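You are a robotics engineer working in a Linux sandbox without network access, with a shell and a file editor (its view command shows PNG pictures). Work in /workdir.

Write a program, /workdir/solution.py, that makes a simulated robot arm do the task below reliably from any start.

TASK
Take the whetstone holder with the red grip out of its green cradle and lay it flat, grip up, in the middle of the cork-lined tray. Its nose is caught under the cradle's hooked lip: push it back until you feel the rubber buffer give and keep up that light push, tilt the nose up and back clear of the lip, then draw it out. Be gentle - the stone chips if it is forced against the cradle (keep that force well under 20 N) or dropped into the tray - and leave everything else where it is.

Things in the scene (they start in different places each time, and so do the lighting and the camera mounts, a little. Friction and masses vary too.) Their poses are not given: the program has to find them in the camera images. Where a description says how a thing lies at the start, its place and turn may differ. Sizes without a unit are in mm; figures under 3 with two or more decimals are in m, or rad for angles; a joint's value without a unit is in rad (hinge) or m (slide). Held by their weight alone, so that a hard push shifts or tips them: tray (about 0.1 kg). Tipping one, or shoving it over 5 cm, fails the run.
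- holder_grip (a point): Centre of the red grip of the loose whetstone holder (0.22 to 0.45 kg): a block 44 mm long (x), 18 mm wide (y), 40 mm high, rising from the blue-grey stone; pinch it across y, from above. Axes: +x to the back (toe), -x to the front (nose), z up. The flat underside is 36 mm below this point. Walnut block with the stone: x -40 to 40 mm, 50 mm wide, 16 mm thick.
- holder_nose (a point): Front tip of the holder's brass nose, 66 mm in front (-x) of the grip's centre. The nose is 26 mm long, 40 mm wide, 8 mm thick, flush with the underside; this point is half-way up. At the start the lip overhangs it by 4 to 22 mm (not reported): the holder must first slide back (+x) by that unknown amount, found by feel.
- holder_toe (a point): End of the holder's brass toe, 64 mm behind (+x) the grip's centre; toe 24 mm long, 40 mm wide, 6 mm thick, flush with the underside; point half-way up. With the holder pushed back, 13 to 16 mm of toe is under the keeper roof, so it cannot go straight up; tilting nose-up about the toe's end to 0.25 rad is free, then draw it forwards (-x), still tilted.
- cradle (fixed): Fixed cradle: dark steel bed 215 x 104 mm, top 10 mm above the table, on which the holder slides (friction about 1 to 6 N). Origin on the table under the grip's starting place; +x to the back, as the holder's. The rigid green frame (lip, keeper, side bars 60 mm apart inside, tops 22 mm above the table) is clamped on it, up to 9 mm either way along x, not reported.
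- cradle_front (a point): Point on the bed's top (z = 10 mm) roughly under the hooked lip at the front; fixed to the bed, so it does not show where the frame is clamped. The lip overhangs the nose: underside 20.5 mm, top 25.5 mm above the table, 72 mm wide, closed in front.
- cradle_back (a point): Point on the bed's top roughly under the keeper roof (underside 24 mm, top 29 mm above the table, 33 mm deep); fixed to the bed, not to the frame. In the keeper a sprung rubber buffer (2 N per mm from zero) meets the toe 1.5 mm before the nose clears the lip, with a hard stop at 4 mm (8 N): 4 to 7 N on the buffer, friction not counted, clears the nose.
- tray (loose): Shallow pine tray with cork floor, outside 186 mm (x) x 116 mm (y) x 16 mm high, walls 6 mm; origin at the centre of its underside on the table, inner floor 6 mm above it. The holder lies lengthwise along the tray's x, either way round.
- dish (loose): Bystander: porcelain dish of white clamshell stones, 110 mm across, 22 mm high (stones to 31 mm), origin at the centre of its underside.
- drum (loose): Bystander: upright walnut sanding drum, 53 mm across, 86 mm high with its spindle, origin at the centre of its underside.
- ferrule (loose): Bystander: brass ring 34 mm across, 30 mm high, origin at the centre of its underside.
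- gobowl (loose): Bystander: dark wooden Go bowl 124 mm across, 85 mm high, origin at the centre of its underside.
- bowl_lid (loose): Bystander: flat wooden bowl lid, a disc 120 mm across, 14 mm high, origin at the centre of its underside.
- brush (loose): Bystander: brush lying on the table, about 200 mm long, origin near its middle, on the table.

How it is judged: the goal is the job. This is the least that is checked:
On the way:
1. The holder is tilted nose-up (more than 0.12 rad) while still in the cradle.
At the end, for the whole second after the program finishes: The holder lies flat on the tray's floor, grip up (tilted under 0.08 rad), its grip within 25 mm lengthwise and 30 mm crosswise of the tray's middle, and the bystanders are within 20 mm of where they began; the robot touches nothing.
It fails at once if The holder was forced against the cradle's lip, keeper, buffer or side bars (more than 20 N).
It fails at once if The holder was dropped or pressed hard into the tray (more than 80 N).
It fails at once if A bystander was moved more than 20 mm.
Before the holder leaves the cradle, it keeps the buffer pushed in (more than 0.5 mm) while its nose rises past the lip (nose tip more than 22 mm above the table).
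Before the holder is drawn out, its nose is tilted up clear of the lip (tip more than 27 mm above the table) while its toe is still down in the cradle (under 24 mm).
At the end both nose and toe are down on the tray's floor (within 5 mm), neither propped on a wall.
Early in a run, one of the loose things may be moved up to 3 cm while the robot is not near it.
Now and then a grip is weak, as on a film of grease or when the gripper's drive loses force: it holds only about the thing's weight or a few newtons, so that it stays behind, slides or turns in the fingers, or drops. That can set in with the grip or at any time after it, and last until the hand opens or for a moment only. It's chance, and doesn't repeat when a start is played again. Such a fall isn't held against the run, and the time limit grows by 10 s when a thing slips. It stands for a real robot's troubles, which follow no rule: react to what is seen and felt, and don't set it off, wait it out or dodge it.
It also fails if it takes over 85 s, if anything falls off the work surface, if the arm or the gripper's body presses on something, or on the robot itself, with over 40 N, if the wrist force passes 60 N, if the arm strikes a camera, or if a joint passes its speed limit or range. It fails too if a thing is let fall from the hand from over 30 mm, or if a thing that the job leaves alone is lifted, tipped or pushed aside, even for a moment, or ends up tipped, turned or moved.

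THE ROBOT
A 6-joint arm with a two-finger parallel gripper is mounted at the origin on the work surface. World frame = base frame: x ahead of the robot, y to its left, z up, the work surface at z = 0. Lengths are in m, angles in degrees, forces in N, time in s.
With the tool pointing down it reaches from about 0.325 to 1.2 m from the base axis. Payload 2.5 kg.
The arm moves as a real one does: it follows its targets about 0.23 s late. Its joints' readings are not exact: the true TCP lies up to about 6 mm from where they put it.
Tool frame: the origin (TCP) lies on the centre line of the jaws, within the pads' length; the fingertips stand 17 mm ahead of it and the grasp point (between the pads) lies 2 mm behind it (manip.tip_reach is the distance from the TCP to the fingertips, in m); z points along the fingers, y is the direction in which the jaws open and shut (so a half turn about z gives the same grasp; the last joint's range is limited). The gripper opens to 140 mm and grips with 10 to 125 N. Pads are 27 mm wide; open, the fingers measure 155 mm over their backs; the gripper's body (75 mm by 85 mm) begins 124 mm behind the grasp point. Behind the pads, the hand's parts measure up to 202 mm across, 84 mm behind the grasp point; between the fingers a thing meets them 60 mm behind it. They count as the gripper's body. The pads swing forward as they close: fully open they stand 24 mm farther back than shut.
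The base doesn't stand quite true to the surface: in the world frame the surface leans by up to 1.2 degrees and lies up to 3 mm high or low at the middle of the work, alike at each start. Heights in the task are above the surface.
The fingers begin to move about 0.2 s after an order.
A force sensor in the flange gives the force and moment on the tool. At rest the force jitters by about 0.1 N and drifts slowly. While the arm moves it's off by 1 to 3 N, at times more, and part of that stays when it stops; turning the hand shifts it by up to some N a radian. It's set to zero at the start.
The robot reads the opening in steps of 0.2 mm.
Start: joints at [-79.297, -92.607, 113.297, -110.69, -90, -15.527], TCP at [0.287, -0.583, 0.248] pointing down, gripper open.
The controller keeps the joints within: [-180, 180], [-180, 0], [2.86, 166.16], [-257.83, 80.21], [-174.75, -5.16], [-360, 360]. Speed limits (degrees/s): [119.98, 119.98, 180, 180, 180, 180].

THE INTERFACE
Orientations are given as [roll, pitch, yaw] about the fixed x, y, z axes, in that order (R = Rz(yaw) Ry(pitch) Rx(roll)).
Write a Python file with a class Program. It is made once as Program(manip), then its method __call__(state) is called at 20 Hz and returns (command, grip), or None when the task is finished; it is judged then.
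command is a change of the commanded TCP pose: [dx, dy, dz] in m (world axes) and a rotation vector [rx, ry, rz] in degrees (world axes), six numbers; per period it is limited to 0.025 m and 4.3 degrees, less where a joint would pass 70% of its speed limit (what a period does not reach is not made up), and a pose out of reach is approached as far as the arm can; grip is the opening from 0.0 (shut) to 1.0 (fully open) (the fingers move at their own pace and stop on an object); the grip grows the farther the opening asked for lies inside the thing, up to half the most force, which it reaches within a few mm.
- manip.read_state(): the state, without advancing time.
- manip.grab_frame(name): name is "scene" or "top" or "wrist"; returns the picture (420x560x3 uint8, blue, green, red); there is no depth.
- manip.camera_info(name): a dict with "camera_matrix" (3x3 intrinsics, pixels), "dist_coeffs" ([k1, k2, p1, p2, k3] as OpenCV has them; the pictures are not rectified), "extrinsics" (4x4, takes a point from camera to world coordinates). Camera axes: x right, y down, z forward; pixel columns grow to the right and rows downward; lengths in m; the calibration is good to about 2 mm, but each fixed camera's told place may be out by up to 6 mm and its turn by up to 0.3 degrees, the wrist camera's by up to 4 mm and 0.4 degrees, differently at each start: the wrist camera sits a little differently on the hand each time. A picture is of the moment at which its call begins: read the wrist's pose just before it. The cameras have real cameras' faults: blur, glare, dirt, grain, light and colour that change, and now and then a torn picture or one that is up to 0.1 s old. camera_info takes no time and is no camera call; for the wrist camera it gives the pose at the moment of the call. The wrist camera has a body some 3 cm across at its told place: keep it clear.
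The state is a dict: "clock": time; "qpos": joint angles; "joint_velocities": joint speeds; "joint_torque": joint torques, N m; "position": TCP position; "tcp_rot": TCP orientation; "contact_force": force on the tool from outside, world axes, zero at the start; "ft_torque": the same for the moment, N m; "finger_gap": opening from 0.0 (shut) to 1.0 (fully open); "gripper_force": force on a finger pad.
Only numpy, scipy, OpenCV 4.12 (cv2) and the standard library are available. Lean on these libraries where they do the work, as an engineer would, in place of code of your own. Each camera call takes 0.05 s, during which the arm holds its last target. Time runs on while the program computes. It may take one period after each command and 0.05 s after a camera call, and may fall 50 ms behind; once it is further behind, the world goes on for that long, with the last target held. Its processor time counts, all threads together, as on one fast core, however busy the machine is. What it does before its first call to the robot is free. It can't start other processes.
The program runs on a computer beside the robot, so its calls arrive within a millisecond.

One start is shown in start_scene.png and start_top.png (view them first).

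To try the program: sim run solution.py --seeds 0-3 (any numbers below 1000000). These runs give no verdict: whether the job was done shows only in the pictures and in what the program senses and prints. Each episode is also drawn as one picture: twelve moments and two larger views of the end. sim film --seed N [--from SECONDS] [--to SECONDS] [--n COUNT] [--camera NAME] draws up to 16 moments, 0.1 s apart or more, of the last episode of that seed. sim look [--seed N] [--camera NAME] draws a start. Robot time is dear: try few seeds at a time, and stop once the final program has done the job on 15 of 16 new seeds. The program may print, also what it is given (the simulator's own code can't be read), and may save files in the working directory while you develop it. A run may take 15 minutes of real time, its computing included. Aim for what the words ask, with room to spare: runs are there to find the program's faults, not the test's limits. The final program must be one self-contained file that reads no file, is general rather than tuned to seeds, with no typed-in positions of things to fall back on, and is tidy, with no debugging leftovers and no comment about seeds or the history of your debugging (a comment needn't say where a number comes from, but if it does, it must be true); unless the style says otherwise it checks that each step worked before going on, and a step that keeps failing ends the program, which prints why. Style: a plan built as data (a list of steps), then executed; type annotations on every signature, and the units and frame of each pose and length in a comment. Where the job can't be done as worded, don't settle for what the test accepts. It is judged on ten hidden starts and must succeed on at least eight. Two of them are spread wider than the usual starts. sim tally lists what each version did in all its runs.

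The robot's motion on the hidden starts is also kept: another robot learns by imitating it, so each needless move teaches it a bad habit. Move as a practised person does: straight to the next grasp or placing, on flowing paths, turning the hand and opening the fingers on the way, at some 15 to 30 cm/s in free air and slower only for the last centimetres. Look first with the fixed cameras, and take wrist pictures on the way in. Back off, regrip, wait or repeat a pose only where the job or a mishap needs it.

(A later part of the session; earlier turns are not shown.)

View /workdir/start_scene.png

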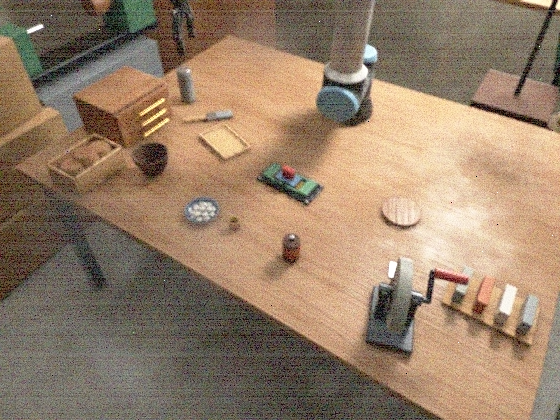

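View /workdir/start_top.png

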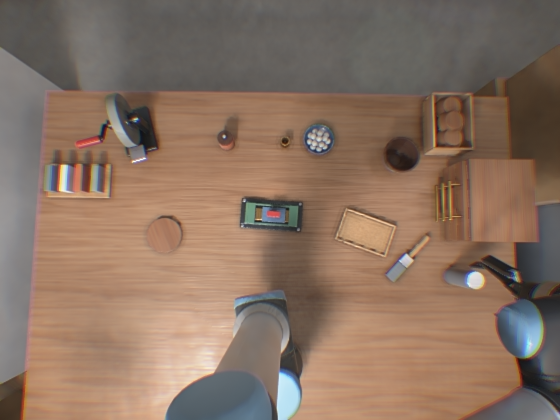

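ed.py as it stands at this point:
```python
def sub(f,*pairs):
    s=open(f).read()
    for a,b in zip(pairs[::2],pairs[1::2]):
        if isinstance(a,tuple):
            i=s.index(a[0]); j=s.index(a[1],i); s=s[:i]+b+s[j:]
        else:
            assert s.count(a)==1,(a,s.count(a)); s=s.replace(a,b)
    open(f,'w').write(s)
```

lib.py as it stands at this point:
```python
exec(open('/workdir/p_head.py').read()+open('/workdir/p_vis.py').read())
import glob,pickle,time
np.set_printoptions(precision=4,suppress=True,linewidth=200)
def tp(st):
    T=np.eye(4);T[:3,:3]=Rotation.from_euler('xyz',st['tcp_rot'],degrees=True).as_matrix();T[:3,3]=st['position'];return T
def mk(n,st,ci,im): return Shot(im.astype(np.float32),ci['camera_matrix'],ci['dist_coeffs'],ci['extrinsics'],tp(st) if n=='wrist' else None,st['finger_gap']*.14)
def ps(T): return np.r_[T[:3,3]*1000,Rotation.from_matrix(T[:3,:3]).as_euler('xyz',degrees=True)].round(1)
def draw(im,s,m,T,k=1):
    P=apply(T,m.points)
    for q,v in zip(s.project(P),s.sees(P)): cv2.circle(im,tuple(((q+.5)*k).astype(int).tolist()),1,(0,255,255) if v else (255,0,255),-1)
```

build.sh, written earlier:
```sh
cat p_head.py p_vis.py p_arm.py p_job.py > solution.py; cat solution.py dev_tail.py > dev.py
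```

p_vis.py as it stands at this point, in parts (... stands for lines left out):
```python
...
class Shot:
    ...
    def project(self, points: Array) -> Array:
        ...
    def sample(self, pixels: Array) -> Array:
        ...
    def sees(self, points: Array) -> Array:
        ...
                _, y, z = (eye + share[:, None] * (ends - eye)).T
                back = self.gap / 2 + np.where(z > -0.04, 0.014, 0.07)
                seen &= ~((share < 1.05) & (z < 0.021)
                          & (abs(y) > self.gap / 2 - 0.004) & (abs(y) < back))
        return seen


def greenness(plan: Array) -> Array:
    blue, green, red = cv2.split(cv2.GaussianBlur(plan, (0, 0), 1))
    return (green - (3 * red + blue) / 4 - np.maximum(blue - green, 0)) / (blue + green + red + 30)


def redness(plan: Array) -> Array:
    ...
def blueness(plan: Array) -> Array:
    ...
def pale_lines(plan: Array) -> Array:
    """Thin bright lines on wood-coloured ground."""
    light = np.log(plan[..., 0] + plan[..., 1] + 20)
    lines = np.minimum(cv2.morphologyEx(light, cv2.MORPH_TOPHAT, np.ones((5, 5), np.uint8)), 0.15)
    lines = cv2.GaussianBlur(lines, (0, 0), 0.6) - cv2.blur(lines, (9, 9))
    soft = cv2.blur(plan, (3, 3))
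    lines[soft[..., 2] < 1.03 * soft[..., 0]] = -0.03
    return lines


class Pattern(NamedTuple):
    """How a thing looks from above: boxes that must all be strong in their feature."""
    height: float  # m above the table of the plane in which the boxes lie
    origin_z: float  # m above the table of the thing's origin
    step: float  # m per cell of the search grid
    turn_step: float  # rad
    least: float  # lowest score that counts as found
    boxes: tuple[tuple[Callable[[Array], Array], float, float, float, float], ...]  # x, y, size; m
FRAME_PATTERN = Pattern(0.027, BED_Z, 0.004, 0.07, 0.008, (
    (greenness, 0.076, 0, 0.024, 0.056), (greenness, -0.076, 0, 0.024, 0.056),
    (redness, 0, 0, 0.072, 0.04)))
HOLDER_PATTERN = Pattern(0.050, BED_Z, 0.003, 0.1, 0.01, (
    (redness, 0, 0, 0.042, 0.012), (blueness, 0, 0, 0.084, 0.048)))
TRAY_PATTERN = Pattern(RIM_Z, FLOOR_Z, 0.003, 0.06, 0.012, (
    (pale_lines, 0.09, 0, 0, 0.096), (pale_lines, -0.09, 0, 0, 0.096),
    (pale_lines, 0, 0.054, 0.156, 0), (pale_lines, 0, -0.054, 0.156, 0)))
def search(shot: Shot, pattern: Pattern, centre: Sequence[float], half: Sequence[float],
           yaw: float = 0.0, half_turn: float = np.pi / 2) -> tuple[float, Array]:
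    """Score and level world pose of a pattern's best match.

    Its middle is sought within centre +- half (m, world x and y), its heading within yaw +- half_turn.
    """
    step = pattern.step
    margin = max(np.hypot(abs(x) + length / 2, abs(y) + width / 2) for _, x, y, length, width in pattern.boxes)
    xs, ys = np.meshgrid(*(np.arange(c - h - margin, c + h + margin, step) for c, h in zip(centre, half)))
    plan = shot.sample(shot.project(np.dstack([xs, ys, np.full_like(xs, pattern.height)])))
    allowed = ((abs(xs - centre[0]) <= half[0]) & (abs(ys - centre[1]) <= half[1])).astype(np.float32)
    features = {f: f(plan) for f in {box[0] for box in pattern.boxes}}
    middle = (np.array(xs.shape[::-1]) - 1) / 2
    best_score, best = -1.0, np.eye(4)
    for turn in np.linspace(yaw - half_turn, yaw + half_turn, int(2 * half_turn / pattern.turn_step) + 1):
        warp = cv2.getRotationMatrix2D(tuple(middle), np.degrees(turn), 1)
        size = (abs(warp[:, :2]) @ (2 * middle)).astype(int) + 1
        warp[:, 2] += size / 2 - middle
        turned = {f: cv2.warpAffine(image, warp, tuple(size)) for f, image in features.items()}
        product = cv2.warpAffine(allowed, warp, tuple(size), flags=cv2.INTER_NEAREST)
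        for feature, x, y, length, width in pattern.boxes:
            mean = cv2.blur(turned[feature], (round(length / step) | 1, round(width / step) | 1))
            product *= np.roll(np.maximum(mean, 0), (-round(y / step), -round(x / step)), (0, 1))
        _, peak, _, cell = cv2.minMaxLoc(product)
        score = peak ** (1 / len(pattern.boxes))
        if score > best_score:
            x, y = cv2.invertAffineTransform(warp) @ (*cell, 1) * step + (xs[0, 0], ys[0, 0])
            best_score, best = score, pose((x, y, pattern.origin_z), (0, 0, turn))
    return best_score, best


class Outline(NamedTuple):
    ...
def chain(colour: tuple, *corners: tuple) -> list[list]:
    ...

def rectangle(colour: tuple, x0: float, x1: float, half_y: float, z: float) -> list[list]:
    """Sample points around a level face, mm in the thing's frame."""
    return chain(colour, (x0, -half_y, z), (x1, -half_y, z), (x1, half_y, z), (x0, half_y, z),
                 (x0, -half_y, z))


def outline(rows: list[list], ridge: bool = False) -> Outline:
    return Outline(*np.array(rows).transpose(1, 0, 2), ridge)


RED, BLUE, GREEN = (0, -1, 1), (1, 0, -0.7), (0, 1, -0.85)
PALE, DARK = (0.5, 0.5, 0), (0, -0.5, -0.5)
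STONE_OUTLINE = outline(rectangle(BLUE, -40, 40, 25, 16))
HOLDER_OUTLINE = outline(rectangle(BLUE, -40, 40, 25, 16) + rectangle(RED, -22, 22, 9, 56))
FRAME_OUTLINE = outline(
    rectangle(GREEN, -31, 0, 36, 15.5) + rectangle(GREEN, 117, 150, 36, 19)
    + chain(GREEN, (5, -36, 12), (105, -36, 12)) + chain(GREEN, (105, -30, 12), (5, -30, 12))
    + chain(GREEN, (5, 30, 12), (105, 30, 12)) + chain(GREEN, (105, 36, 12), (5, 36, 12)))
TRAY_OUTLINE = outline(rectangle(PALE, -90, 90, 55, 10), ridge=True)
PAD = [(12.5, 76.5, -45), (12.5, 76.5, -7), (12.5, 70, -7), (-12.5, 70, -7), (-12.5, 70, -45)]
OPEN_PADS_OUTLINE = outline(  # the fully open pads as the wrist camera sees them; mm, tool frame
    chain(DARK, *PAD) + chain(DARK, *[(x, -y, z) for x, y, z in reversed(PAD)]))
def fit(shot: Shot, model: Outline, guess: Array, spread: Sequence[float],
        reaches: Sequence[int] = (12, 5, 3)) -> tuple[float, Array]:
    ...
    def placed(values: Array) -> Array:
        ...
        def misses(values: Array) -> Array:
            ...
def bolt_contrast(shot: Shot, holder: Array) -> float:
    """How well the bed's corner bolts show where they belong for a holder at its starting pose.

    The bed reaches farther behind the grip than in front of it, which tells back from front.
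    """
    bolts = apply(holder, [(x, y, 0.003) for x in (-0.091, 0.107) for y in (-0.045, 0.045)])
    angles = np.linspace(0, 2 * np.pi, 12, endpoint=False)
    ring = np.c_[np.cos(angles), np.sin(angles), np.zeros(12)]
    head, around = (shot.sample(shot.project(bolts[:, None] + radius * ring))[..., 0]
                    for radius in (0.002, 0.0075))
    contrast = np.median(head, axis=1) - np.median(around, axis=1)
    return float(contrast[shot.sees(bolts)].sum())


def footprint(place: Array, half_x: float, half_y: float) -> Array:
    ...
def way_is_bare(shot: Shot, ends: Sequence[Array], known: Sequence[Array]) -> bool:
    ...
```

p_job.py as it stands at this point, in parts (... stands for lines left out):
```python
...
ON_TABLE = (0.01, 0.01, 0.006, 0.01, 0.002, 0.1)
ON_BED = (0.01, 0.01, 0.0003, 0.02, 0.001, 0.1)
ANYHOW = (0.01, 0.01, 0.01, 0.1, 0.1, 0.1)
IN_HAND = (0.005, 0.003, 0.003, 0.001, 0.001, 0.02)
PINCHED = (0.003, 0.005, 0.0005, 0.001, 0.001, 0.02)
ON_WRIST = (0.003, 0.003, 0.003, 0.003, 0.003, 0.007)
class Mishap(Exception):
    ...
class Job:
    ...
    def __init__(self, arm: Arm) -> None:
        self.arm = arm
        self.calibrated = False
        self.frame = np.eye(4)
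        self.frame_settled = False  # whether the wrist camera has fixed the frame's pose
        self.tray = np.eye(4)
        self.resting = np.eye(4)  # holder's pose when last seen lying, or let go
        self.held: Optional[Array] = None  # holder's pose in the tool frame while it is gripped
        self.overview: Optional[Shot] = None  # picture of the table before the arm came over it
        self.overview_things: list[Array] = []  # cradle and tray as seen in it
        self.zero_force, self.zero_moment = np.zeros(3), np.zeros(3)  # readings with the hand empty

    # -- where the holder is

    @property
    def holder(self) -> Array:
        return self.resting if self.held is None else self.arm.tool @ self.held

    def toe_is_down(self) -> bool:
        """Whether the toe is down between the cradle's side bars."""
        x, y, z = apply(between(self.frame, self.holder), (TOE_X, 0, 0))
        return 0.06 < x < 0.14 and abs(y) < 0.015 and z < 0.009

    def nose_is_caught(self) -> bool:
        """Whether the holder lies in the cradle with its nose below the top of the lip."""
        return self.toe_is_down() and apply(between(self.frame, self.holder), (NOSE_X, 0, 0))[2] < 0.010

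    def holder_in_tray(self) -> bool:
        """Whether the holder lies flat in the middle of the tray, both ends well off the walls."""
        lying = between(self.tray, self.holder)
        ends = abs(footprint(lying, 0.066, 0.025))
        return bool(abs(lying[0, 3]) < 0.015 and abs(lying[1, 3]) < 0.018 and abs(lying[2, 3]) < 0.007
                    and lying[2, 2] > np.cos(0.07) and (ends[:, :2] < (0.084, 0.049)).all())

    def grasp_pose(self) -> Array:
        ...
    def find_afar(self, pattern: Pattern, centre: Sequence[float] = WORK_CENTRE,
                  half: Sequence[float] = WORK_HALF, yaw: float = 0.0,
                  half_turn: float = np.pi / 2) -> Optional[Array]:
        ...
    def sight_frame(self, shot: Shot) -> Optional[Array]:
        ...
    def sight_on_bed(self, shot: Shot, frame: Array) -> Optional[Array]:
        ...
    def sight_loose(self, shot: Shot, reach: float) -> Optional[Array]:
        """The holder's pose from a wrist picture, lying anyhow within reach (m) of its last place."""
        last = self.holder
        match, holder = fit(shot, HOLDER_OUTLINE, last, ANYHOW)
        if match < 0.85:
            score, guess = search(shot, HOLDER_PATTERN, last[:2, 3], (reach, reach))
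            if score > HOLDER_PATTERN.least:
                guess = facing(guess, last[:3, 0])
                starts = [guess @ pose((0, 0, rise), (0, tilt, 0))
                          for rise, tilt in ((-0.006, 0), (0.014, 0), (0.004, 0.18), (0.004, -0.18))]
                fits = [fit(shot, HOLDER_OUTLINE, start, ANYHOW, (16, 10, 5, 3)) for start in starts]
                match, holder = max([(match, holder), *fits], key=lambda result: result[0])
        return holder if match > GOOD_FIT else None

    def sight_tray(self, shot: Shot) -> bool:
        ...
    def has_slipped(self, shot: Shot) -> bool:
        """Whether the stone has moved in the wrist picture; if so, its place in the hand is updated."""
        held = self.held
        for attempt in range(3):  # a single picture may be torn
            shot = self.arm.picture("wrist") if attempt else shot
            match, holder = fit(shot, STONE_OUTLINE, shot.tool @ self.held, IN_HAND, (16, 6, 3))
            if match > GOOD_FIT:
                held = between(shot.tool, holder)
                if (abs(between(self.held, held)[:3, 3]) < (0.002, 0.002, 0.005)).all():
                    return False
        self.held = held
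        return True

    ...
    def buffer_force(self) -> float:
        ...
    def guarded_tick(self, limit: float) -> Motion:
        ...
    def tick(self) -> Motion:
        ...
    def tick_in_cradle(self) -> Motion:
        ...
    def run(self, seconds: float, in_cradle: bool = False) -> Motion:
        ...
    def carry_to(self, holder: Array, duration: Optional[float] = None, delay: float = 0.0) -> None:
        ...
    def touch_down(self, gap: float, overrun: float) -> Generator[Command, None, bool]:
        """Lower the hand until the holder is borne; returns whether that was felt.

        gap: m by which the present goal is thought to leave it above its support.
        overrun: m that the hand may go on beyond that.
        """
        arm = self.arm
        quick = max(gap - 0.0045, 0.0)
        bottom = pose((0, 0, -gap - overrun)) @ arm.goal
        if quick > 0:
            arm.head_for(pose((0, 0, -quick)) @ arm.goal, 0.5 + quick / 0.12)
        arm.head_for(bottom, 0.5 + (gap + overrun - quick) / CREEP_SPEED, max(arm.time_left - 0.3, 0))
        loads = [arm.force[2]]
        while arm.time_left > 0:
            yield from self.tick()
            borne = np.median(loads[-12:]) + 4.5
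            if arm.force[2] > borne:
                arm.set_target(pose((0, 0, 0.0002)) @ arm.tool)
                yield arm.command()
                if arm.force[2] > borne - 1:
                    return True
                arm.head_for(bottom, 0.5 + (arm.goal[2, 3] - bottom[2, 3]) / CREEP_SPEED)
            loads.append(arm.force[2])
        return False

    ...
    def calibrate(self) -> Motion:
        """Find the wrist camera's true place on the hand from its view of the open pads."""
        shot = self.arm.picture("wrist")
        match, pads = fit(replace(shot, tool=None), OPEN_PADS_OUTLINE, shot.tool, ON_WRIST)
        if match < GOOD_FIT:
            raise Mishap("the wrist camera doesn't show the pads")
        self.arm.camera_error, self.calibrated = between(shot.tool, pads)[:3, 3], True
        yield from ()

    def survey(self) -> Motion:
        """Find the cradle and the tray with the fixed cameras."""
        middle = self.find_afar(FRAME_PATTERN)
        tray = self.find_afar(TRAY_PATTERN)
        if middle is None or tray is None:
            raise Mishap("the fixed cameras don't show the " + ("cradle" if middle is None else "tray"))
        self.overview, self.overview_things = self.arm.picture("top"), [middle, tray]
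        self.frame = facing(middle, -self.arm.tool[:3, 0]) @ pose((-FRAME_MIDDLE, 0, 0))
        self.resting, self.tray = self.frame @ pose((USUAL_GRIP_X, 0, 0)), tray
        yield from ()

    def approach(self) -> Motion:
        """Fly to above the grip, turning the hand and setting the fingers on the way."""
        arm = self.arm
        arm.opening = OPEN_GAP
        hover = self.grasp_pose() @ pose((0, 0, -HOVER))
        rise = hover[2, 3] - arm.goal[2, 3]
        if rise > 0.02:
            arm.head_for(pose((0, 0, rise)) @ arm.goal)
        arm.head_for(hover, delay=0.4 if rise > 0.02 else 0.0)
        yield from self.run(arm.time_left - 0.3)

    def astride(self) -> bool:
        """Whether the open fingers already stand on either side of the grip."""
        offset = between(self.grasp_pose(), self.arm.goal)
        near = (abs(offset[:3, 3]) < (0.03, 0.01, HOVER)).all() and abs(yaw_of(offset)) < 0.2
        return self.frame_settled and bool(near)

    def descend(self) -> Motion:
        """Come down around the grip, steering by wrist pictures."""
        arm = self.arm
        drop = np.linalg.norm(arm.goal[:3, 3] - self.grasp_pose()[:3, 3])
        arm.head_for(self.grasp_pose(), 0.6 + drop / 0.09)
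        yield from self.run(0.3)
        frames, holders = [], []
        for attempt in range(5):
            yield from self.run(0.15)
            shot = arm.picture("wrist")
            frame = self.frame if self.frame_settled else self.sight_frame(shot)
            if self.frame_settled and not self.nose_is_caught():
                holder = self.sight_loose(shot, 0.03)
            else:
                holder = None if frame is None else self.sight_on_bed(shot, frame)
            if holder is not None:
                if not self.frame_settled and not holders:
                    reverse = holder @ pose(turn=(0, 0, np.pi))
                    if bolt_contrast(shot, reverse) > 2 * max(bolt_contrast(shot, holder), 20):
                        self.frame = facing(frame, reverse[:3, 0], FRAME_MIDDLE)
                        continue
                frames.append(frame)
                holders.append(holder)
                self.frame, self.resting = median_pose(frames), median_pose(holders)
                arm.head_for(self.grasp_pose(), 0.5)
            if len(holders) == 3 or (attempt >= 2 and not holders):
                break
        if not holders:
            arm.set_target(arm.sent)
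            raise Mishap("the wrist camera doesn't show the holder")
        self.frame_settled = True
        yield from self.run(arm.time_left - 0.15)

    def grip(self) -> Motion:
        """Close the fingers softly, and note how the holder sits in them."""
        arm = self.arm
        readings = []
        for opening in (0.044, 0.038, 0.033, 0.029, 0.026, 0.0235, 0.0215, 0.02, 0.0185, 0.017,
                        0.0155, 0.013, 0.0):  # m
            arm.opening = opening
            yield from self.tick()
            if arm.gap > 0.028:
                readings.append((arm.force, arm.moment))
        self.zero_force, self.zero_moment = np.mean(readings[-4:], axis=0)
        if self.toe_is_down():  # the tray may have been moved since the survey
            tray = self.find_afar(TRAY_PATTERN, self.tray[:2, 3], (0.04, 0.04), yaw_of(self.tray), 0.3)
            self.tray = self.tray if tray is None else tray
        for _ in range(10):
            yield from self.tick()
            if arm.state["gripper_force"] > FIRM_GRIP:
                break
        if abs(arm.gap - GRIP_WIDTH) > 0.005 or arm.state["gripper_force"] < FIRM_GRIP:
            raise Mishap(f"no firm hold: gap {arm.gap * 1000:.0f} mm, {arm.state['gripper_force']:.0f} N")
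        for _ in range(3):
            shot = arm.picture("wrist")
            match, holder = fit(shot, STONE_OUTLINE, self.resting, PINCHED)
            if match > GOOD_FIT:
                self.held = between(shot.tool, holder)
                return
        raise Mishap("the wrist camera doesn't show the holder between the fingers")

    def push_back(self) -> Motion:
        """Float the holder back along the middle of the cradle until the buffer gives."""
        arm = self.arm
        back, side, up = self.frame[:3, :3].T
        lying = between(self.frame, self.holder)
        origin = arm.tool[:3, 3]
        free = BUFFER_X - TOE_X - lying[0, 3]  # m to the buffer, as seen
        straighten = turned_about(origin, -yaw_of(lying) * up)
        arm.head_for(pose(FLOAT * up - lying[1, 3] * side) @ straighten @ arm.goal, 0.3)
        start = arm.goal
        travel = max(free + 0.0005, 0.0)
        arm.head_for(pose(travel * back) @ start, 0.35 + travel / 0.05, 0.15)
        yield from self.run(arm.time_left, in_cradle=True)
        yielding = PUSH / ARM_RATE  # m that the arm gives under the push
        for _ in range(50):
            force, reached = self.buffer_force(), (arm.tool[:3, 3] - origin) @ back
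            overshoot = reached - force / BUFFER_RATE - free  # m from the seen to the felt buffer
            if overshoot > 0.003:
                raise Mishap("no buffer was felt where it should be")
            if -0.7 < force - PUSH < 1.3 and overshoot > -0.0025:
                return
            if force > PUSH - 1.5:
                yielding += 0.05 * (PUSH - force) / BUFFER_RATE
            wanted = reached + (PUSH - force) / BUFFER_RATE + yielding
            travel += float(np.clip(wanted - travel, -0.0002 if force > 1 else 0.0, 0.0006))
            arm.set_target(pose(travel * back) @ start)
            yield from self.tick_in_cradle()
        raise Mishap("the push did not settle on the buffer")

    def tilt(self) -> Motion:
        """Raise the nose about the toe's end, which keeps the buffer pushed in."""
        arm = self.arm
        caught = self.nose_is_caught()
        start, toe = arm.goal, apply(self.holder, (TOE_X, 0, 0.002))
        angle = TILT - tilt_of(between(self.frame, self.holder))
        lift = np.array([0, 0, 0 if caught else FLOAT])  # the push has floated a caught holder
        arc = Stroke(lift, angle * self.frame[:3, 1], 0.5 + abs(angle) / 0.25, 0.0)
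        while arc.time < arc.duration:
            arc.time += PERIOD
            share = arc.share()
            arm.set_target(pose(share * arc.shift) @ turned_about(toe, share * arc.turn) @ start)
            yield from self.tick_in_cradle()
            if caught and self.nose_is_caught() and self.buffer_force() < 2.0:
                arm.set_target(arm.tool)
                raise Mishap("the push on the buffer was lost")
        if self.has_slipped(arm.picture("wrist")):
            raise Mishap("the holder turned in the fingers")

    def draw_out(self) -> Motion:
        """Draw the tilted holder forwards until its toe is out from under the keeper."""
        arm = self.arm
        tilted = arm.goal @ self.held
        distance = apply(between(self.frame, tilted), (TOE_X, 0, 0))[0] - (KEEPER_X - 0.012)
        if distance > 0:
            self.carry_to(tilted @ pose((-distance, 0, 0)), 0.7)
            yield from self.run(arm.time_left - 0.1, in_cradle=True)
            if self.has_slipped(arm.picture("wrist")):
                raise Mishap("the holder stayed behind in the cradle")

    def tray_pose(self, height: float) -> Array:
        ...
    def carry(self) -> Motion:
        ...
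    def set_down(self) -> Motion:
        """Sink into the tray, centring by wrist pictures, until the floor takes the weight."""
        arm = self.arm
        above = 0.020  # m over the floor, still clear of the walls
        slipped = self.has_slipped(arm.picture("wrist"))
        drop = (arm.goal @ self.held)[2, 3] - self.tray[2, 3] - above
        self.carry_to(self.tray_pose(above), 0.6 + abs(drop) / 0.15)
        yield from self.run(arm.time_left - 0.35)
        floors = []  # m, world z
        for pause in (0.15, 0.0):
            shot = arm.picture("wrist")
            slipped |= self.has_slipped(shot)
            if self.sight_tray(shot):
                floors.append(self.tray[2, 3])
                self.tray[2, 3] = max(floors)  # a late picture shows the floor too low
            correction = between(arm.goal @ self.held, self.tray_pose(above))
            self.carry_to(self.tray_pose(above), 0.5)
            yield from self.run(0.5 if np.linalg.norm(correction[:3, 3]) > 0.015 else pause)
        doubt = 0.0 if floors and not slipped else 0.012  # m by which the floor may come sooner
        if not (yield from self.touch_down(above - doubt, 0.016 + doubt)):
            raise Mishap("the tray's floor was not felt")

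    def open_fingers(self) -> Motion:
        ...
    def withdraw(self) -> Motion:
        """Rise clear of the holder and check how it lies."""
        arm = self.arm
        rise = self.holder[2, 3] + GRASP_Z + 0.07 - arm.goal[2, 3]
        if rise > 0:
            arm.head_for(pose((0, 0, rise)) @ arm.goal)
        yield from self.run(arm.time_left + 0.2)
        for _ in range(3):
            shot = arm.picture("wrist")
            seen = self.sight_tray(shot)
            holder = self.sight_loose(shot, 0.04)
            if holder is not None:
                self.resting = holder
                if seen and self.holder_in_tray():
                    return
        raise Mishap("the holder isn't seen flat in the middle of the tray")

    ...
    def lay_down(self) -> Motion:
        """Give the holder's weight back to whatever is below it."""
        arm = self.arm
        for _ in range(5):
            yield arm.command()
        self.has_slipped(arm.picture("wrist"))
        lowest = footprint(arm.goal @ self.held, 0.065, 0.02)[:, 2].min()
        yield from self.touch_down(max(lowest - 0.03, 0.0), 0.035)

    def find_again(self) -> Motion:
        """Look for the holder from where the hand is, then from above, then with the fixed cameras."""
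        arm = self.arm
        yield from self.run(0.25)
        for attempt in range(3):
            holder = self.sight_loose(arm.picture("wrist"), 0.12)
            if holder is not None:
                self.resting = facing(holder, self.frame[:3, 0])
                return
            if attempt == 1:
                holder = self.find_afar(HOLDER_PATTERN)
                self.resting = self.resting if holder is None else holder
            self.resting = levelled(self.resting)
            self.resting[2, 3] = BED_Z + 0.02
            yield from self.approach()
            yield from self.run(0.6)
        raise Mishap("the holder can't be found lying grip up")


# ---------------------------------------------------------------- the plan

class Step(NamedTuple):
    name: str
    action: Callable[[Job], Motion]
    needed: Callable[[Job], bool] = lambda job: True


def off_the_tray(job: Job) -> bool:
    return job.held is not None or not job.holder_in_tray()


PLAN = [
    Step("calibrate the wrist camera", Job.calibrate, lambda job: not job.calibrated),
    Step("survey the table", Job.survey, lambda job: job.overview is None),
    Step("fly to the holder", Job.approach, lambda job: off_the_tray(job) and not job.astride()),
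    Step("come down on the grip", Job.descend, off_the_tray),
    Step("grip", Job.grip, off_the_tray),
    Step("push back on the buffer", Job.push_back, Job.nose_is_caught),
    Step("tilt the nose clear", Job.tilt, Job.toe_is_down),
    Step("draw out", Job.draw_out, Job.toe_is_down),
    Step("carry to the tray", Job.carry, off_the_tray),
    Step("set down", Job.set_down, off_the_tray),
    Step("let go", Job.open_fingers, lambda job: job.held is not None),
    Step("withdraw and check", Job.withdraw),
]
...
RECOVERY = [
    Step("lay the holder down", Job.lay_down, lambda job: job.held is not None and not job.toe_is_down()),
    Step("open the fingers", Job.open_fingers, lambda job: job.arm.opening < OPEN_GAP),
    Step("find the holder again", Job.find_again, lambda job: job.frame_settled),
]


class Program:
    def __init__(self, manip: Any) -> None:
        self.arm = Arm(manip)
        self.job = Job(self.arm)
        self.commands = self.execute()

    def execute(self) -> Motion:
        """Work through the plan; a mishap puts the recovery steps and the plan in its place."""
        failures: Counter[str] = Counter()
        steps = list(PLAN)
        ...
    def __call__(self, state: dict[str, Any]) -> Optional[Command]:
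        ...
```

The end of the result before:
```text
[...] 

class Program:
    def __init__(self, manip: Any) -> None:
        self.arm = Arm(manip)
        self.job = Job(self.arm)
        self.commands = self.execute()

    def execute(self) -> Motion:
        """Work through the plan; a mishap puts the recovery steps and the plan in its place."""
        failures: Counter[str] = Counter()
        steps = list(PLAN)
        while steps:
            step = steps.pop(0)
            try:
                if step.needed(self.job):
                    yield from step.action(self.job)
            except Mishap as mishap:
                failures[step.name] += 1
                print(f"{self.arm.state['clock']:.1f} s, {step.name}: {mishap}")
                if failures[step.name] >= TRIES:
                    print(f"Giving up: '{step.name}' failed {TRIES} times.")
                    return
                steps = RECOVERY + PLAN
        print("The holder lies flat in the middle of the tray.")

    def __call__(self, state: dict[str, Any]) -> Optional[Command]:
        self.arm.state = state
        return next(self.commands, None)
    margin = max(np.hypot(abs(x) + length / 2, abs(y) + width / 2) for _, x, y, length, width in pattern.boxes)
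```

```bash
cd /workdir; python3 - <<'E'
from ed import sub
sub('p_vis.py',"    margin = max(np.hypot(abs(x) + length / 2, abs(y) + width / 2) for _, x, y, length, width in pattern.boxes)","    margin = max(np.hypot(abs(x) + length / 2, abs(y) + width / 2)\n                 for _, x, y, length, width in pattern.boxes)",
"    bolts = apply(holder, [(x, y, 0.003) for x in (-0.091, 0.107) for y in (-0.045, 0.045)])","    places = [(x, y, 0.003) for x in (-0.091, 0.107) for y in (-0.045, 0.045)]  # m, holder frame\n    bolts = apply(holder, places)",
"for radius in (0.002, 0.0075))","for radius in (0.002, 0.0075))  # m",
"def outline(rows: list[list], ridge: bool = False) -> Outline:\n","def outline(rows: list[list], ridge: bool = False) -> Outline:\n    \"\"\"Outline from sample points as chain gives them.\"\"\"\n",
"STONE_OUTLINE =","# Corners in mm, each in the thing's own frame.\nSTONE_OUTLINE =",
"    boxes: tuple[tuple[Callable[[Array], Array], float, float, float, float], ...]  # x, y, size; m","    # Feature, then x, y, length and width in m about the thing's middle.\n    boxes: tuple[tuple[Callable[[Array], Array], float, float, float, float], ...]",
"def greenness(","# Features of a picture redrawn as a plan view; each is high where its colour or line is.\n\ndef greenness(")
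sub('p_job.py',
"        self.calibrated = False\n","",
('        shot = self.arm.picture("wrist")\n        match, pads',"        yield from ()"),'''        for _ in range(3):
            shot = self.arm.picture("wrist")
            match, pads = fit(replace(shot, tool=None), OPEN_PADS_OUTLINE, shot.tool, ON_WRIST)
            if match > GOOD_FIT:
                self.arm.camera_error += between(shot.tool, pads)[:3, 3]
                break
        else:
            print("The wrist camera doesn't show the pads; using its told place.")
''',
"lambda job: not job.calibrated","lambda job: job.overview is None",
"        self.zero_force, self.zero_moment = np.zeros(3), np.zeros(3)  # readings with the hand empty","        self.zero_force = np.zeros(3)  # N, world: reading that counts as no contact\n        self.zero_moment = np.zeros(3)  # N m, world: reading just before the fingers shut",
"    def holder(self) -> Array:\n","    def holder(self) -> Array:\n        \"\"\"The holder's present pose, world.\"\"\"\n",
"(TOE_X, 0, 0))\n        return 0.06","(TOE_X, 0, 0))  # m, green frame\n        return 0.06",
"        return self.toe_is_down() and apply(between(self.frame, self.holder), (NOSE_X, 0, 0))[2] < 0.010","        nose = apply(between(self.frame, self.holder), (NOSE_X, 0, 0))  # m, green frame\n        return self.toe_is_down() and nose[2] < 0.010",
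"        lying = between(self.tray, self.holder)\n        ends = abs(footprint(lying, 0.066, 0.025))","        lying = between(self.tray, self.holder)  # tray frame\n        ends = abs(footprint(lying, 0.066, 0.025))  # m, tray frame",
"        offset = between(self.grasp_pose(), self.arm.goal)","        offset = between(self.grasp_pose(), self.arm.goal)  # in the frame of the tool at the grasp",
"        lying = between(self.frame, self.holder)\n        origin = arm.tool[:3, 3]","        lying = between(self.frame, self.holder)  # green frame\n        origin = arm.tool[:3, 3]  # m, world",
"max(free + 0.0005, 0.0)","max(free + 0.0005, 0.0)  # m; the rest of the way is felt",
"(TOE_X, 0, 0.002))","(TOE_X, 0, 0.002))  # world",
"max(gap - 0.0045, 0.0)","max(gap - 0.0045, 0.0)  # m; the rest is crept",
"np.median(loads[-12:]) + 4.5","np.median(loads[-12:]) + 4.5  # N",
"        rise = hover[2, 3] - arm.goal[2, 3]","        rise = hover[2, 3] - arm.goal[2, 3]  # m",
"0.07 - arm.goal[2, 3]","0.07 - arm.goal[2, 3]  # m",
"self.grasp_pose()[:3, 3])","self.grasp_pose()[:3, 3])  # m",
"- self.tray[2, 3] - above","- self.tray[2, 3] - above  # m",
"- (KEEPER_X - 0.012)","- (KEEPER_X - 0.012)  # m",
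"[:, 2].min()","[:, 2].min()  # m, world z",
"BED_Z + 0.02\n","BED_Z + 0.02  # m, world z: as if it lay on top of the cradle\n",
"                starts = [guess","                # Rises (m) and tilts (rad): on the table, on the cradle, or propped on either end.\n                starts = [guess",
"class Step(NamedTuple):\n","class Step(NamedTuple):\n    \"\"\"One entry of a plan; its action raises Mishap if it does not work.\"\"\"\n",
"def off_the_tray(job: Job) -> bool:\n","def off_the_tray(job: Job) -> bool:\n    \"\"\"Whether the holder has still to be laid in its place.\"\"\"\n",
"class Program:\n","class Program:\n    \"\"\"Executes the plan, one command per call.\"\"\"\n\n")
E
sh build.sh
(cat dev.py; cat <<'E'
_gp=Job.grasp_pose
def gp(s):
    g=_gp(s); return facing(g,np.array([0,1.,0]))
Job.grasp_pose=gp
_s=PLAN[1].action
def sv(job):
    yield from _s(job); job.frame=facing(job.frame,-job.frame[:3,0],FRAME_MIDDLE); job.resting=job.frame@pose((USUAL_GRIP_X,0,0))
PLAN[1]=PLAN[1]._replace(action=sv)
E
) > i4.py; sim run i4.py --seeds 141
python3 - <<'E'
from lib import *
for fn in sorted(glob.glob('d/c_23*')):
    L=pickle.load(open(fn,'rb')); print([int(Shot(**L['shots'][i][3]).sees(apply(T,STONE_OUTLINE.points)).sum()) for i,ph,m,q,T in L['fits'] if m=='S'][:5],end='')
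L=pickle.load(open('d/c_23553338.pkl','rb')); t=np.array([k[1]['clock'] for k in L['ticks']]); p=np.array([k[1]['position'] for k in L['ticks']])
print(); print((np.linalg.norm(np.diff(p,axis=0),axis=1)/np.diff(t)*100)[::3].round().astype(int))
E
```

```text
seed 141: ran (16.48 s, 0.18 s of it while the program computed)
  peaks (forces smoothed over 0.04 s; joint_speed as a share of its limit): {'wrist_N': 12.22, 'joint_speed': 0.28}
  printed:
        3.7 come down  F 2.2 inframe [52.2, 0.5, 0.1, -0.9, 0.1, -0.1] buf -0.0
        5.4 grip       F 3.1 inframe [52.9, 0.2, 0.2, -0.9, 0.1, 0.2] buf 0.4
        6.2 push back  F 6.5 inframe [67.6, 0.6, 0.9, -0.8, 0.2, -0.0] buf 5.0
        7.9 tilt the n F11.8 inframe [68.9, 0.4, 14.1, -0.8, 12.0, 0.0] buf 8.7
        9.3 draw out   F12.1 inframe [54.1, 0.5, 18.1, -0.8, 12.6, 0.0] buf -2.2
        9.9 carry to t F 3.6 z 0.050
       11.7 set down   F10.6 intray [-0.0, -0.1, -0.5, -0.0, 0.0, 0.0]
       13.9 let go     F12.6 
       14.2 withdraw a F 2.5 intray [-0.3, -0.8, 0.6, -1.9, 0.4, -0.3]
    The holder lies flat in the middle of the tray.
    /workdir/d/c_23682450.pkl minfit {'F': 0.78, 'H': 0.93, 'T': 1.0, 'S': 1.0, 'P': 1.0}
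seed 141 drawn, picture: /workdir/pics/film_24_141.png
1 run
[26, 26, 26, 19, 22][27, 26, 27, 27][25, 25, 26, 25, 24][25, 25, 25, 25, 25][26, 26, 26, 26, 26][25, 25, 25, 25, 25][27, 26, 26, 25, 25][26, 26, 26, 26, 26][26, 26, 26, 26, 26]
[ 0  0  5 15 23 27 28 28 28 28 28 28 28 28 28 28 28 28 28 25 17  8  5  6  6  6  8  8  7  4  1  0  0  0  0  1  1  3  4  3  1  1  0  0  0  0  0  1  2  2  2  2  1  1  0  1  4  6  3  1  2  4 10 19 25 27
 28 28 26 14  7  4  4  2  2  3  3  2  1  1  1  1  0  0  1  5 13 15  9  3]
```

```bash
cd /workdir; sim run solution.py --seeds 2000-2007 | tee r1.txt; cat > ends.py <<'E'
import cv2,numpy as np,re,sys
o=[]
for s,f in re.findall(r'seed (\d+) drawn, picture: (\S+)',open(sys.argv[1]).read()):
    im=cv2.imread(f)[675:]; im=cv2.resize(im,None,fx=.72,fy=.72,interpolation=cv2.INTER_AREA); cv2.putText(im,s,(10,50),0,1,(255,255,255),2); o.append(im)
cv2.imwrite('m.png',np.vstack([np.hstack(o[i:i+2]) for i in range(0,len(o),2)]))
E
python3 ends.py r1.txt
```

View /workdir/m.png

```text
seed 2000: ran (16.94 s, 0.14 s of it while the program computed)
  peaks (forces smoothed over 0.04 s; joint_speed as a share of its limit): {'wrist_N': 10.18, 'joint_speed': 0.26}
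  printed:
    The holder lies flat in the middle of the tray.
seed 2001: ran (16.74 s, 0.14 s of it while the program computed)
  peaks (forces smoothed over 0.04 s; joint_speed as a share of its limit): {'wrist_N': 12.36, 'joint_speed': 0.28}
  printed:
    The holder lies flat in the middle of the tray.
seed 2002: ran (16.94 s, 0.14 s of it while the program computed)
  peaks (forces smoothed over 0.04 s; joint_speed as a share of its limit): {'wrist_N': 10.51, 'joint_speed': 0.28}
  printed:
    The holder lies flat in the middle of the tray.
seed 2003: ran (16.97 s, 0.17 s of it while the program computed)
  peaks (forces smoothed over 0.04 s; joint_speed as a share of its limit): {'wrist_N': 7.98, 'joint_speed': 0.34}
  printed:
    The holder lies flat in the middle of the tray.
seed 2004: ran (16.01 s, 0.16 s of it while the program computed)
  peaks (forces smoothed over 0.04 s; joint_speed as a share of its limit): {'wrist_N': 15.2, 'joint_speed': 0.25}
  printed:
    The holder lies flat in the middle of the tray.
seed 2005: ran (16.16 s, 0.16 s of it while the program computed)
  peaks (forces smoothed over 0.04 s; joint_speed as a share of its limit): {'wrist_N': 9.92, 'joint_speed': 0.28}
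  printed:
    The holder lies flat in the middle of the tray.
seed 2006: ran (15.36 s, 0.16 s of it while the program computed)
  peaks (forces smoothed over 0.04 s; joint_speed as a share of its limit): {'wrist_N': 8.53, 'joint_speed': 0.32}
  printed:
    The holder lies flat in the middle of the tray.
seed 2007: ran (17.32 s, 0.17 s of it while the program computed)
  peaks (forces smoothed over 0.04 s; joint_speed as a share of its limit): {'wrist_N': 14.19, 'joint_speed': 0.26}
  printed:
    The holder lies flat in the middle of the tray.
seed 2000 drawn, picture: /workdir/pics/film_32_2000.png
seed 2001 drawn, picture: /workdir/pics/film_32_2001.png
seed 2002 drawn, picture: /workdir/pics/film_32_2002.png
seed 2003 drawn, picture: /workdir/pics/film_32_2003.png
seed 2004 drawn, picture: /workdir/pics/film_32_2004.png
seed 2005 drawn, picture: /workdir/pics/film_32_2005.png
seed 2006 drawn, picture: /workdir/pics/film_32_2006.png
seed 2007 drawn, picture: /workdir/pics/film_32_2007.png
8 run
```

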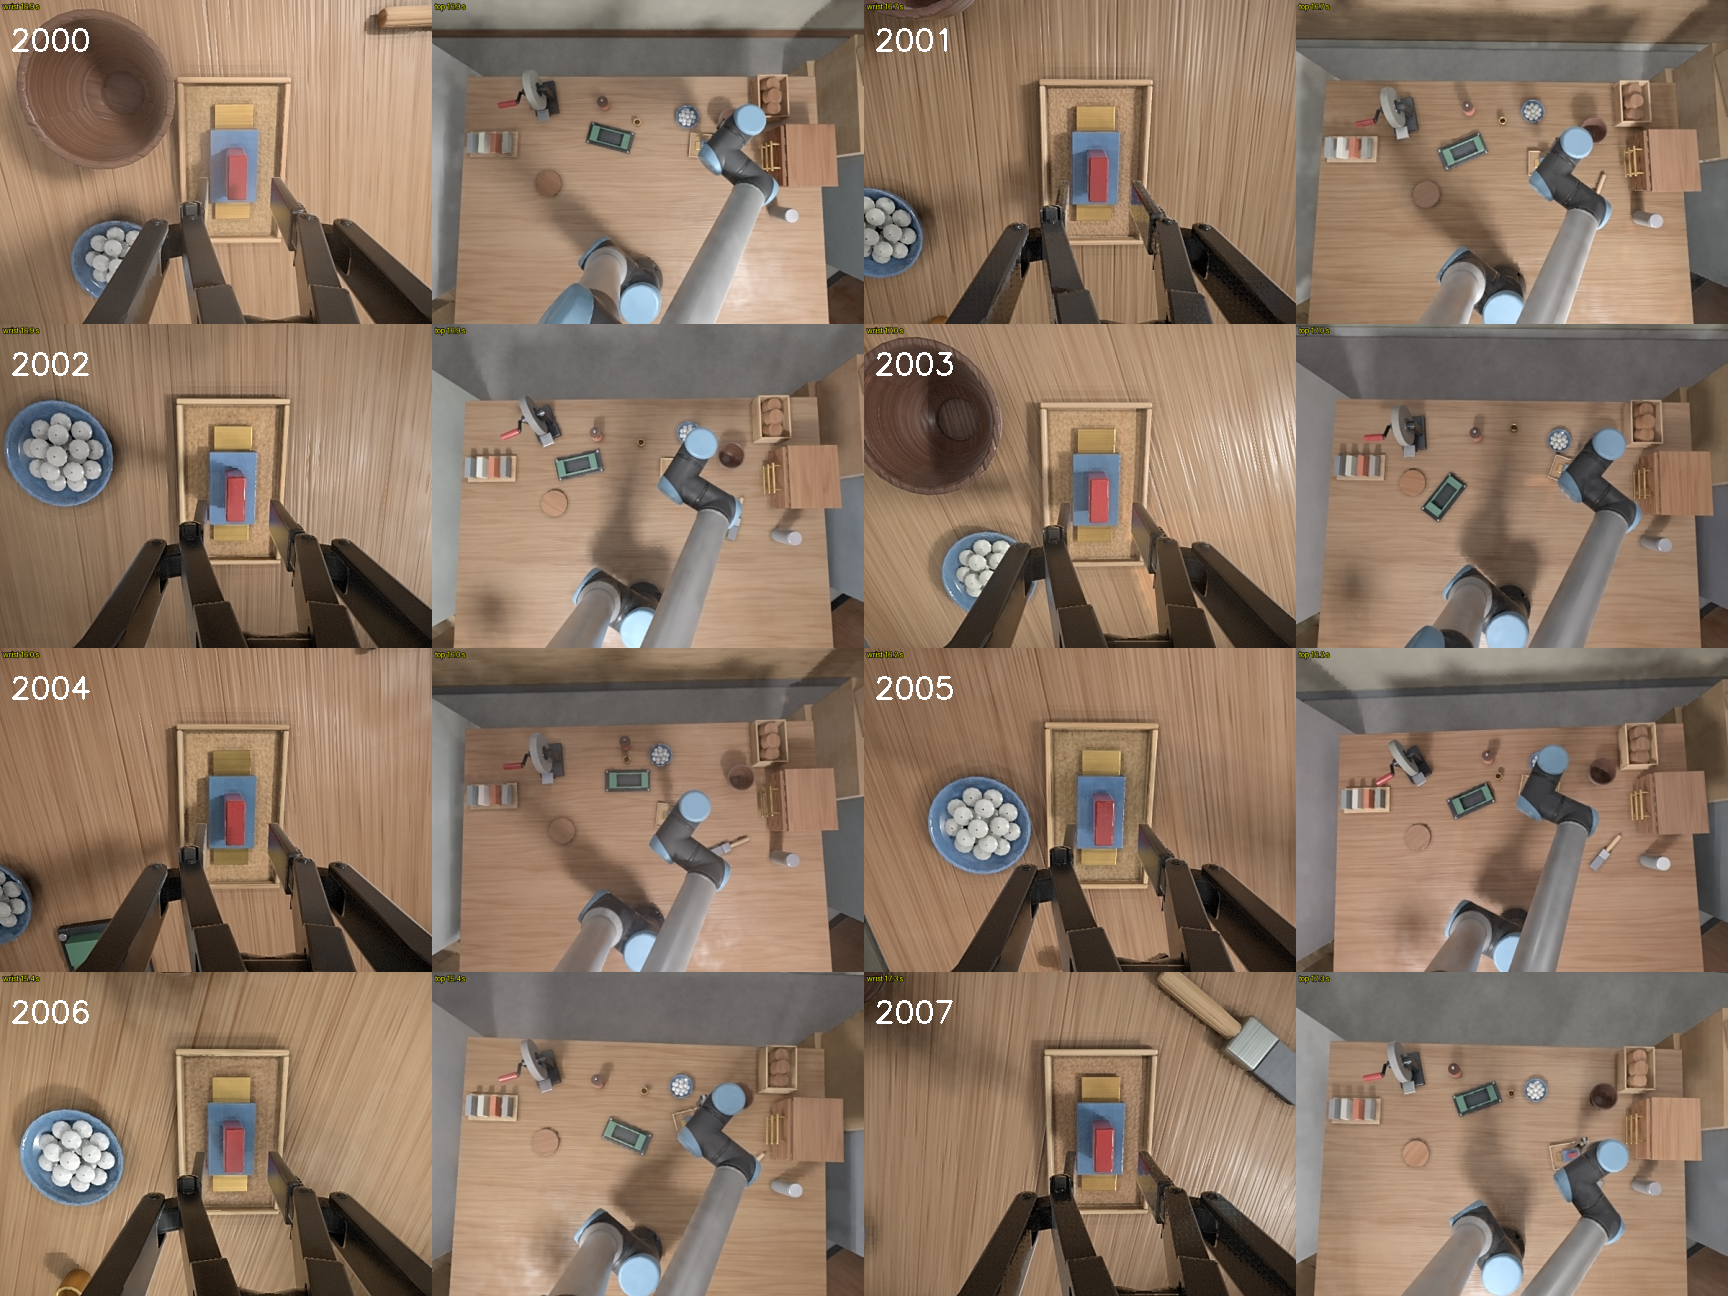

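```bash
cd /workdir; sim run solution.py --seeds 2008-2015 | tee r2.txt | grep -v drawn; python3 ends.py r2.txt; sim tally
```

View /workdir/m.png

```text
seed 2008: ran (15.74 s, 0.19 s of it while the program computed)
  peaks (forces smoothed over 0.04 s; joint_speed as a share of its limit): {'wrist_N': 7.72, 'joint_speed': 0.28}
  printed:
    The holder lies flat in the middle of the tray.
seed 2009: ran (15.66 s, 0.16 s of it while the program computed)
  peaks (forces smoothed over 0.04 s; joint_speed as a share of its limit): {'wrist_N': 11.29, 'joint_speed': 0.3}
  printed:
    The holder lies flat in the middle of the tray.
seed 2010: ran (17.87 s, 0.32 s of it while the program computed)
  peaks (forces smoothed over 0.04 s; joint_speed as a share of its limit): {'wrist_N': 7.32, 'joint_speed': 0.32}
  printed:
    The holder lies flat in the middle of the tray.
seed 2011: ran (15.87 s, 0.17 s of it while the program computed)
  peaks (forces smoothed over 0.04 s; joint_speed as a share of its limit): {'wrist_N': 10.15, 'joint_speed': 0.3}
  printed:
    The holder lies flat in the middle of the tray.
seed 2012: ran (18.63 s, 0.18 s of it while the program computed)
  peaks (forces smoothed over 0.04 s; joint_speed as a share of its limit): {'wrist_N': 7.38, 'joint_speed': 0.29}
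  printed:
    6.0 s, push back on the buffer: the grip went weak
    The holder lies flat in the middle of the tray.
seed 2013: ran (15.88 s, 0.18 s of it while the program computed)
  peaks (forces smoothed over 0.04 s; joint_speed as a share of its limit): {'wrist_N': 15.83, 'joint_speed': 0.3}
  printed:
    The holder lies flat in the middle of the tray.
seed 2014: ran (16.88 s, 0.18 s of it while the program computed)
  peaks (forces smoothed over 0.04 s; joint_speed as a share of its limit): {'wrist_N': 12.16, 'joint_speed': 0.29}
  printed:
    The holder lies flat in the middle of the tray.
seed 2015: ran (15.63 s, 0.13 s of it while the program computed)
  peaks (forces smoothed over 0.04 s; joint_speed as a share of its limit): {'wrist_N': 14.91, 'joint_speed': 0.35}
  printed:
    The holder lies flat in the middle of the tray.
8 run
versions 1-3: 7 runs
version 4, dev.py: 2 runs, on seeds 3-4; peak wrist force 11 N, highest fall 0 mm, largest shift of a thing to be left alone 0 mm
version 5, i1.py: 1 runs, on seeds 5; peak wrist force 10 N, highest fall 0 mm, largest shift of a thing to be left alone 0 mm
version 6, i2.py: 1 runs, on seeds 6; peak wrist force 10 N, highest fall 4 mm, largest shift of a thing to be left alone 0 mm
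version 7, i3.py: 1 runs, on seeds 7; peak wrist force 18 N, highest fall 1 mm, largest shift of a thing to be left alone 0 mm
version 8, i1.py: 1 runs, on seeds 1; peak wrist force 12 N, highest fall 0 mm, largest shift of a thing to be left alone 0 mm
version 9, i2.py: 1 runs, on seeds 6; peak wrist force 7 N, highest fall 19 mm, largest shift of a thing to be left alone 0 mm
version 10, i3.py: 1 runs, on seeds 7; peak wrist force 11 N, highest fall 0 mm, largest shift of a thing to be left alone 0 mm
version 11, i2.py: 1 runs, on seeds 6; peak wrist force 11 N, highest fall 24 mm, largest shift of a thing to be left alone 0 mm
version 12, dev.py: 5 runs, on seeds 103,116,125,134,139; peak wrist force 26 N, highest fall 0 mm, largest shift of a thing to be left alone 0 mm
version 13, dev.py: 2 runs, on seeds 103,139; peak wrist force 13 N, highest fall 0 mm, largest shift of a thing to be left alone 0 mm
version 14, i4.py: 1 runs, on seeds 141; peak wrist force 12 N, highest fall 0 mm, largest shift of a thing to be left alone 0 mm
version 15, solution.py as it stands: 16 runs, on seeds 2000-2015; peak wrist force 16 N, highest fall 0 mm, largest shift of a thing to be left alone 0 mm
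```

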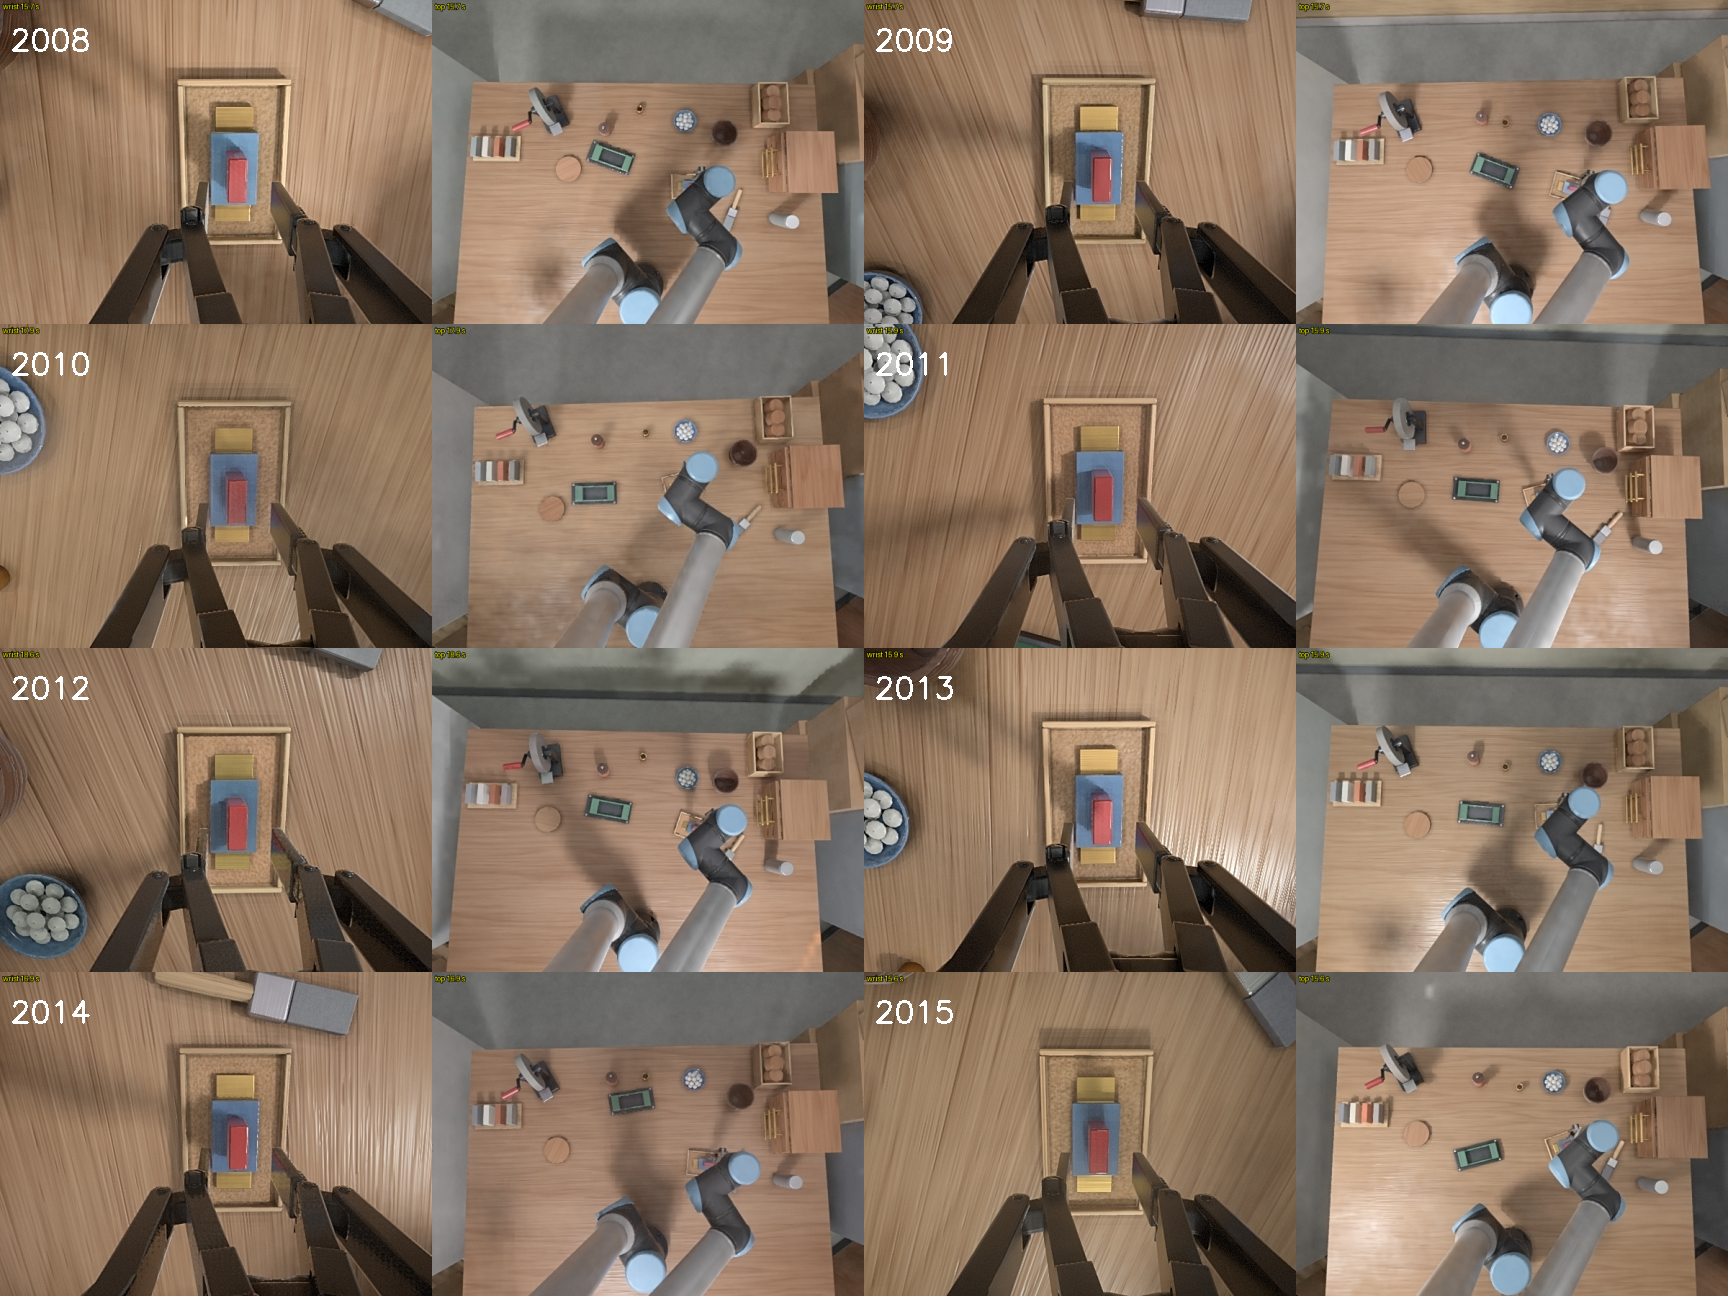

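```bash
cd /workdir; grep -nEi 'seed|pickle|open\(|debug|^import|^from|print\(' solution.py; wc -l solution.py; python3 - <<'E'
import ast
t=ast.parse(open('solution.py').read())
print('unannotated:',[f.name for f in ast.walk(t) if isinstance(f,ast.FunctionDef) and (f.returns is None or any(a.annotation is None and a.arg!='self' for a in f.args.args))])
N=[n.id for n in ast.walk(t) if isinstance(n,ast.Name)]
print('unused constants:',[n for n in set(N) if n.isupper() and N.count(n)==1])
E
```

```text
12:from __future__ import annotations
14:from collections import Counter
15:from dataclasses import dataclass, replace
16:from typing import Any, Callable, Generator, Iterator, NamedTuple, Optional, Sequence
18:import cv2
19:import numpy as np
20:from scipy.optimize import least_squares
21:from scipy.spatial.transform import Rotation
358:def footprint(place: Array, half_x: float, half_y: float) -> Array:
366:    corners = shot.project(np.vstack([footprint(end, 0.085, 0.06) for end in ends]))
369:        cv2.fillConvexPoly(others, shot.project(footprint(place, 0.135, 0.078)).astype(np.int32), 1)
537:        ends = abs(footprint(lying, 0.066, 0.025))  # m, tray frame
688:            print("The wrist camera doesn't show the pads; using its told place.")
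912:        lowest = footprint(arm.goal @ self.held, 0.065, 0.02)[:, 2].min()  # m, world z
990:                print(f"{self.arm.state['clock']:.1f} s, {step.name}: {mishap}")
992:                    print(f"Giving up: '{step.name}' failed {TRIES} times.")
995:        print("The holder lies flat in the middle of the tray.")
999 solution.py
unannotated: []
unused constants: []
```

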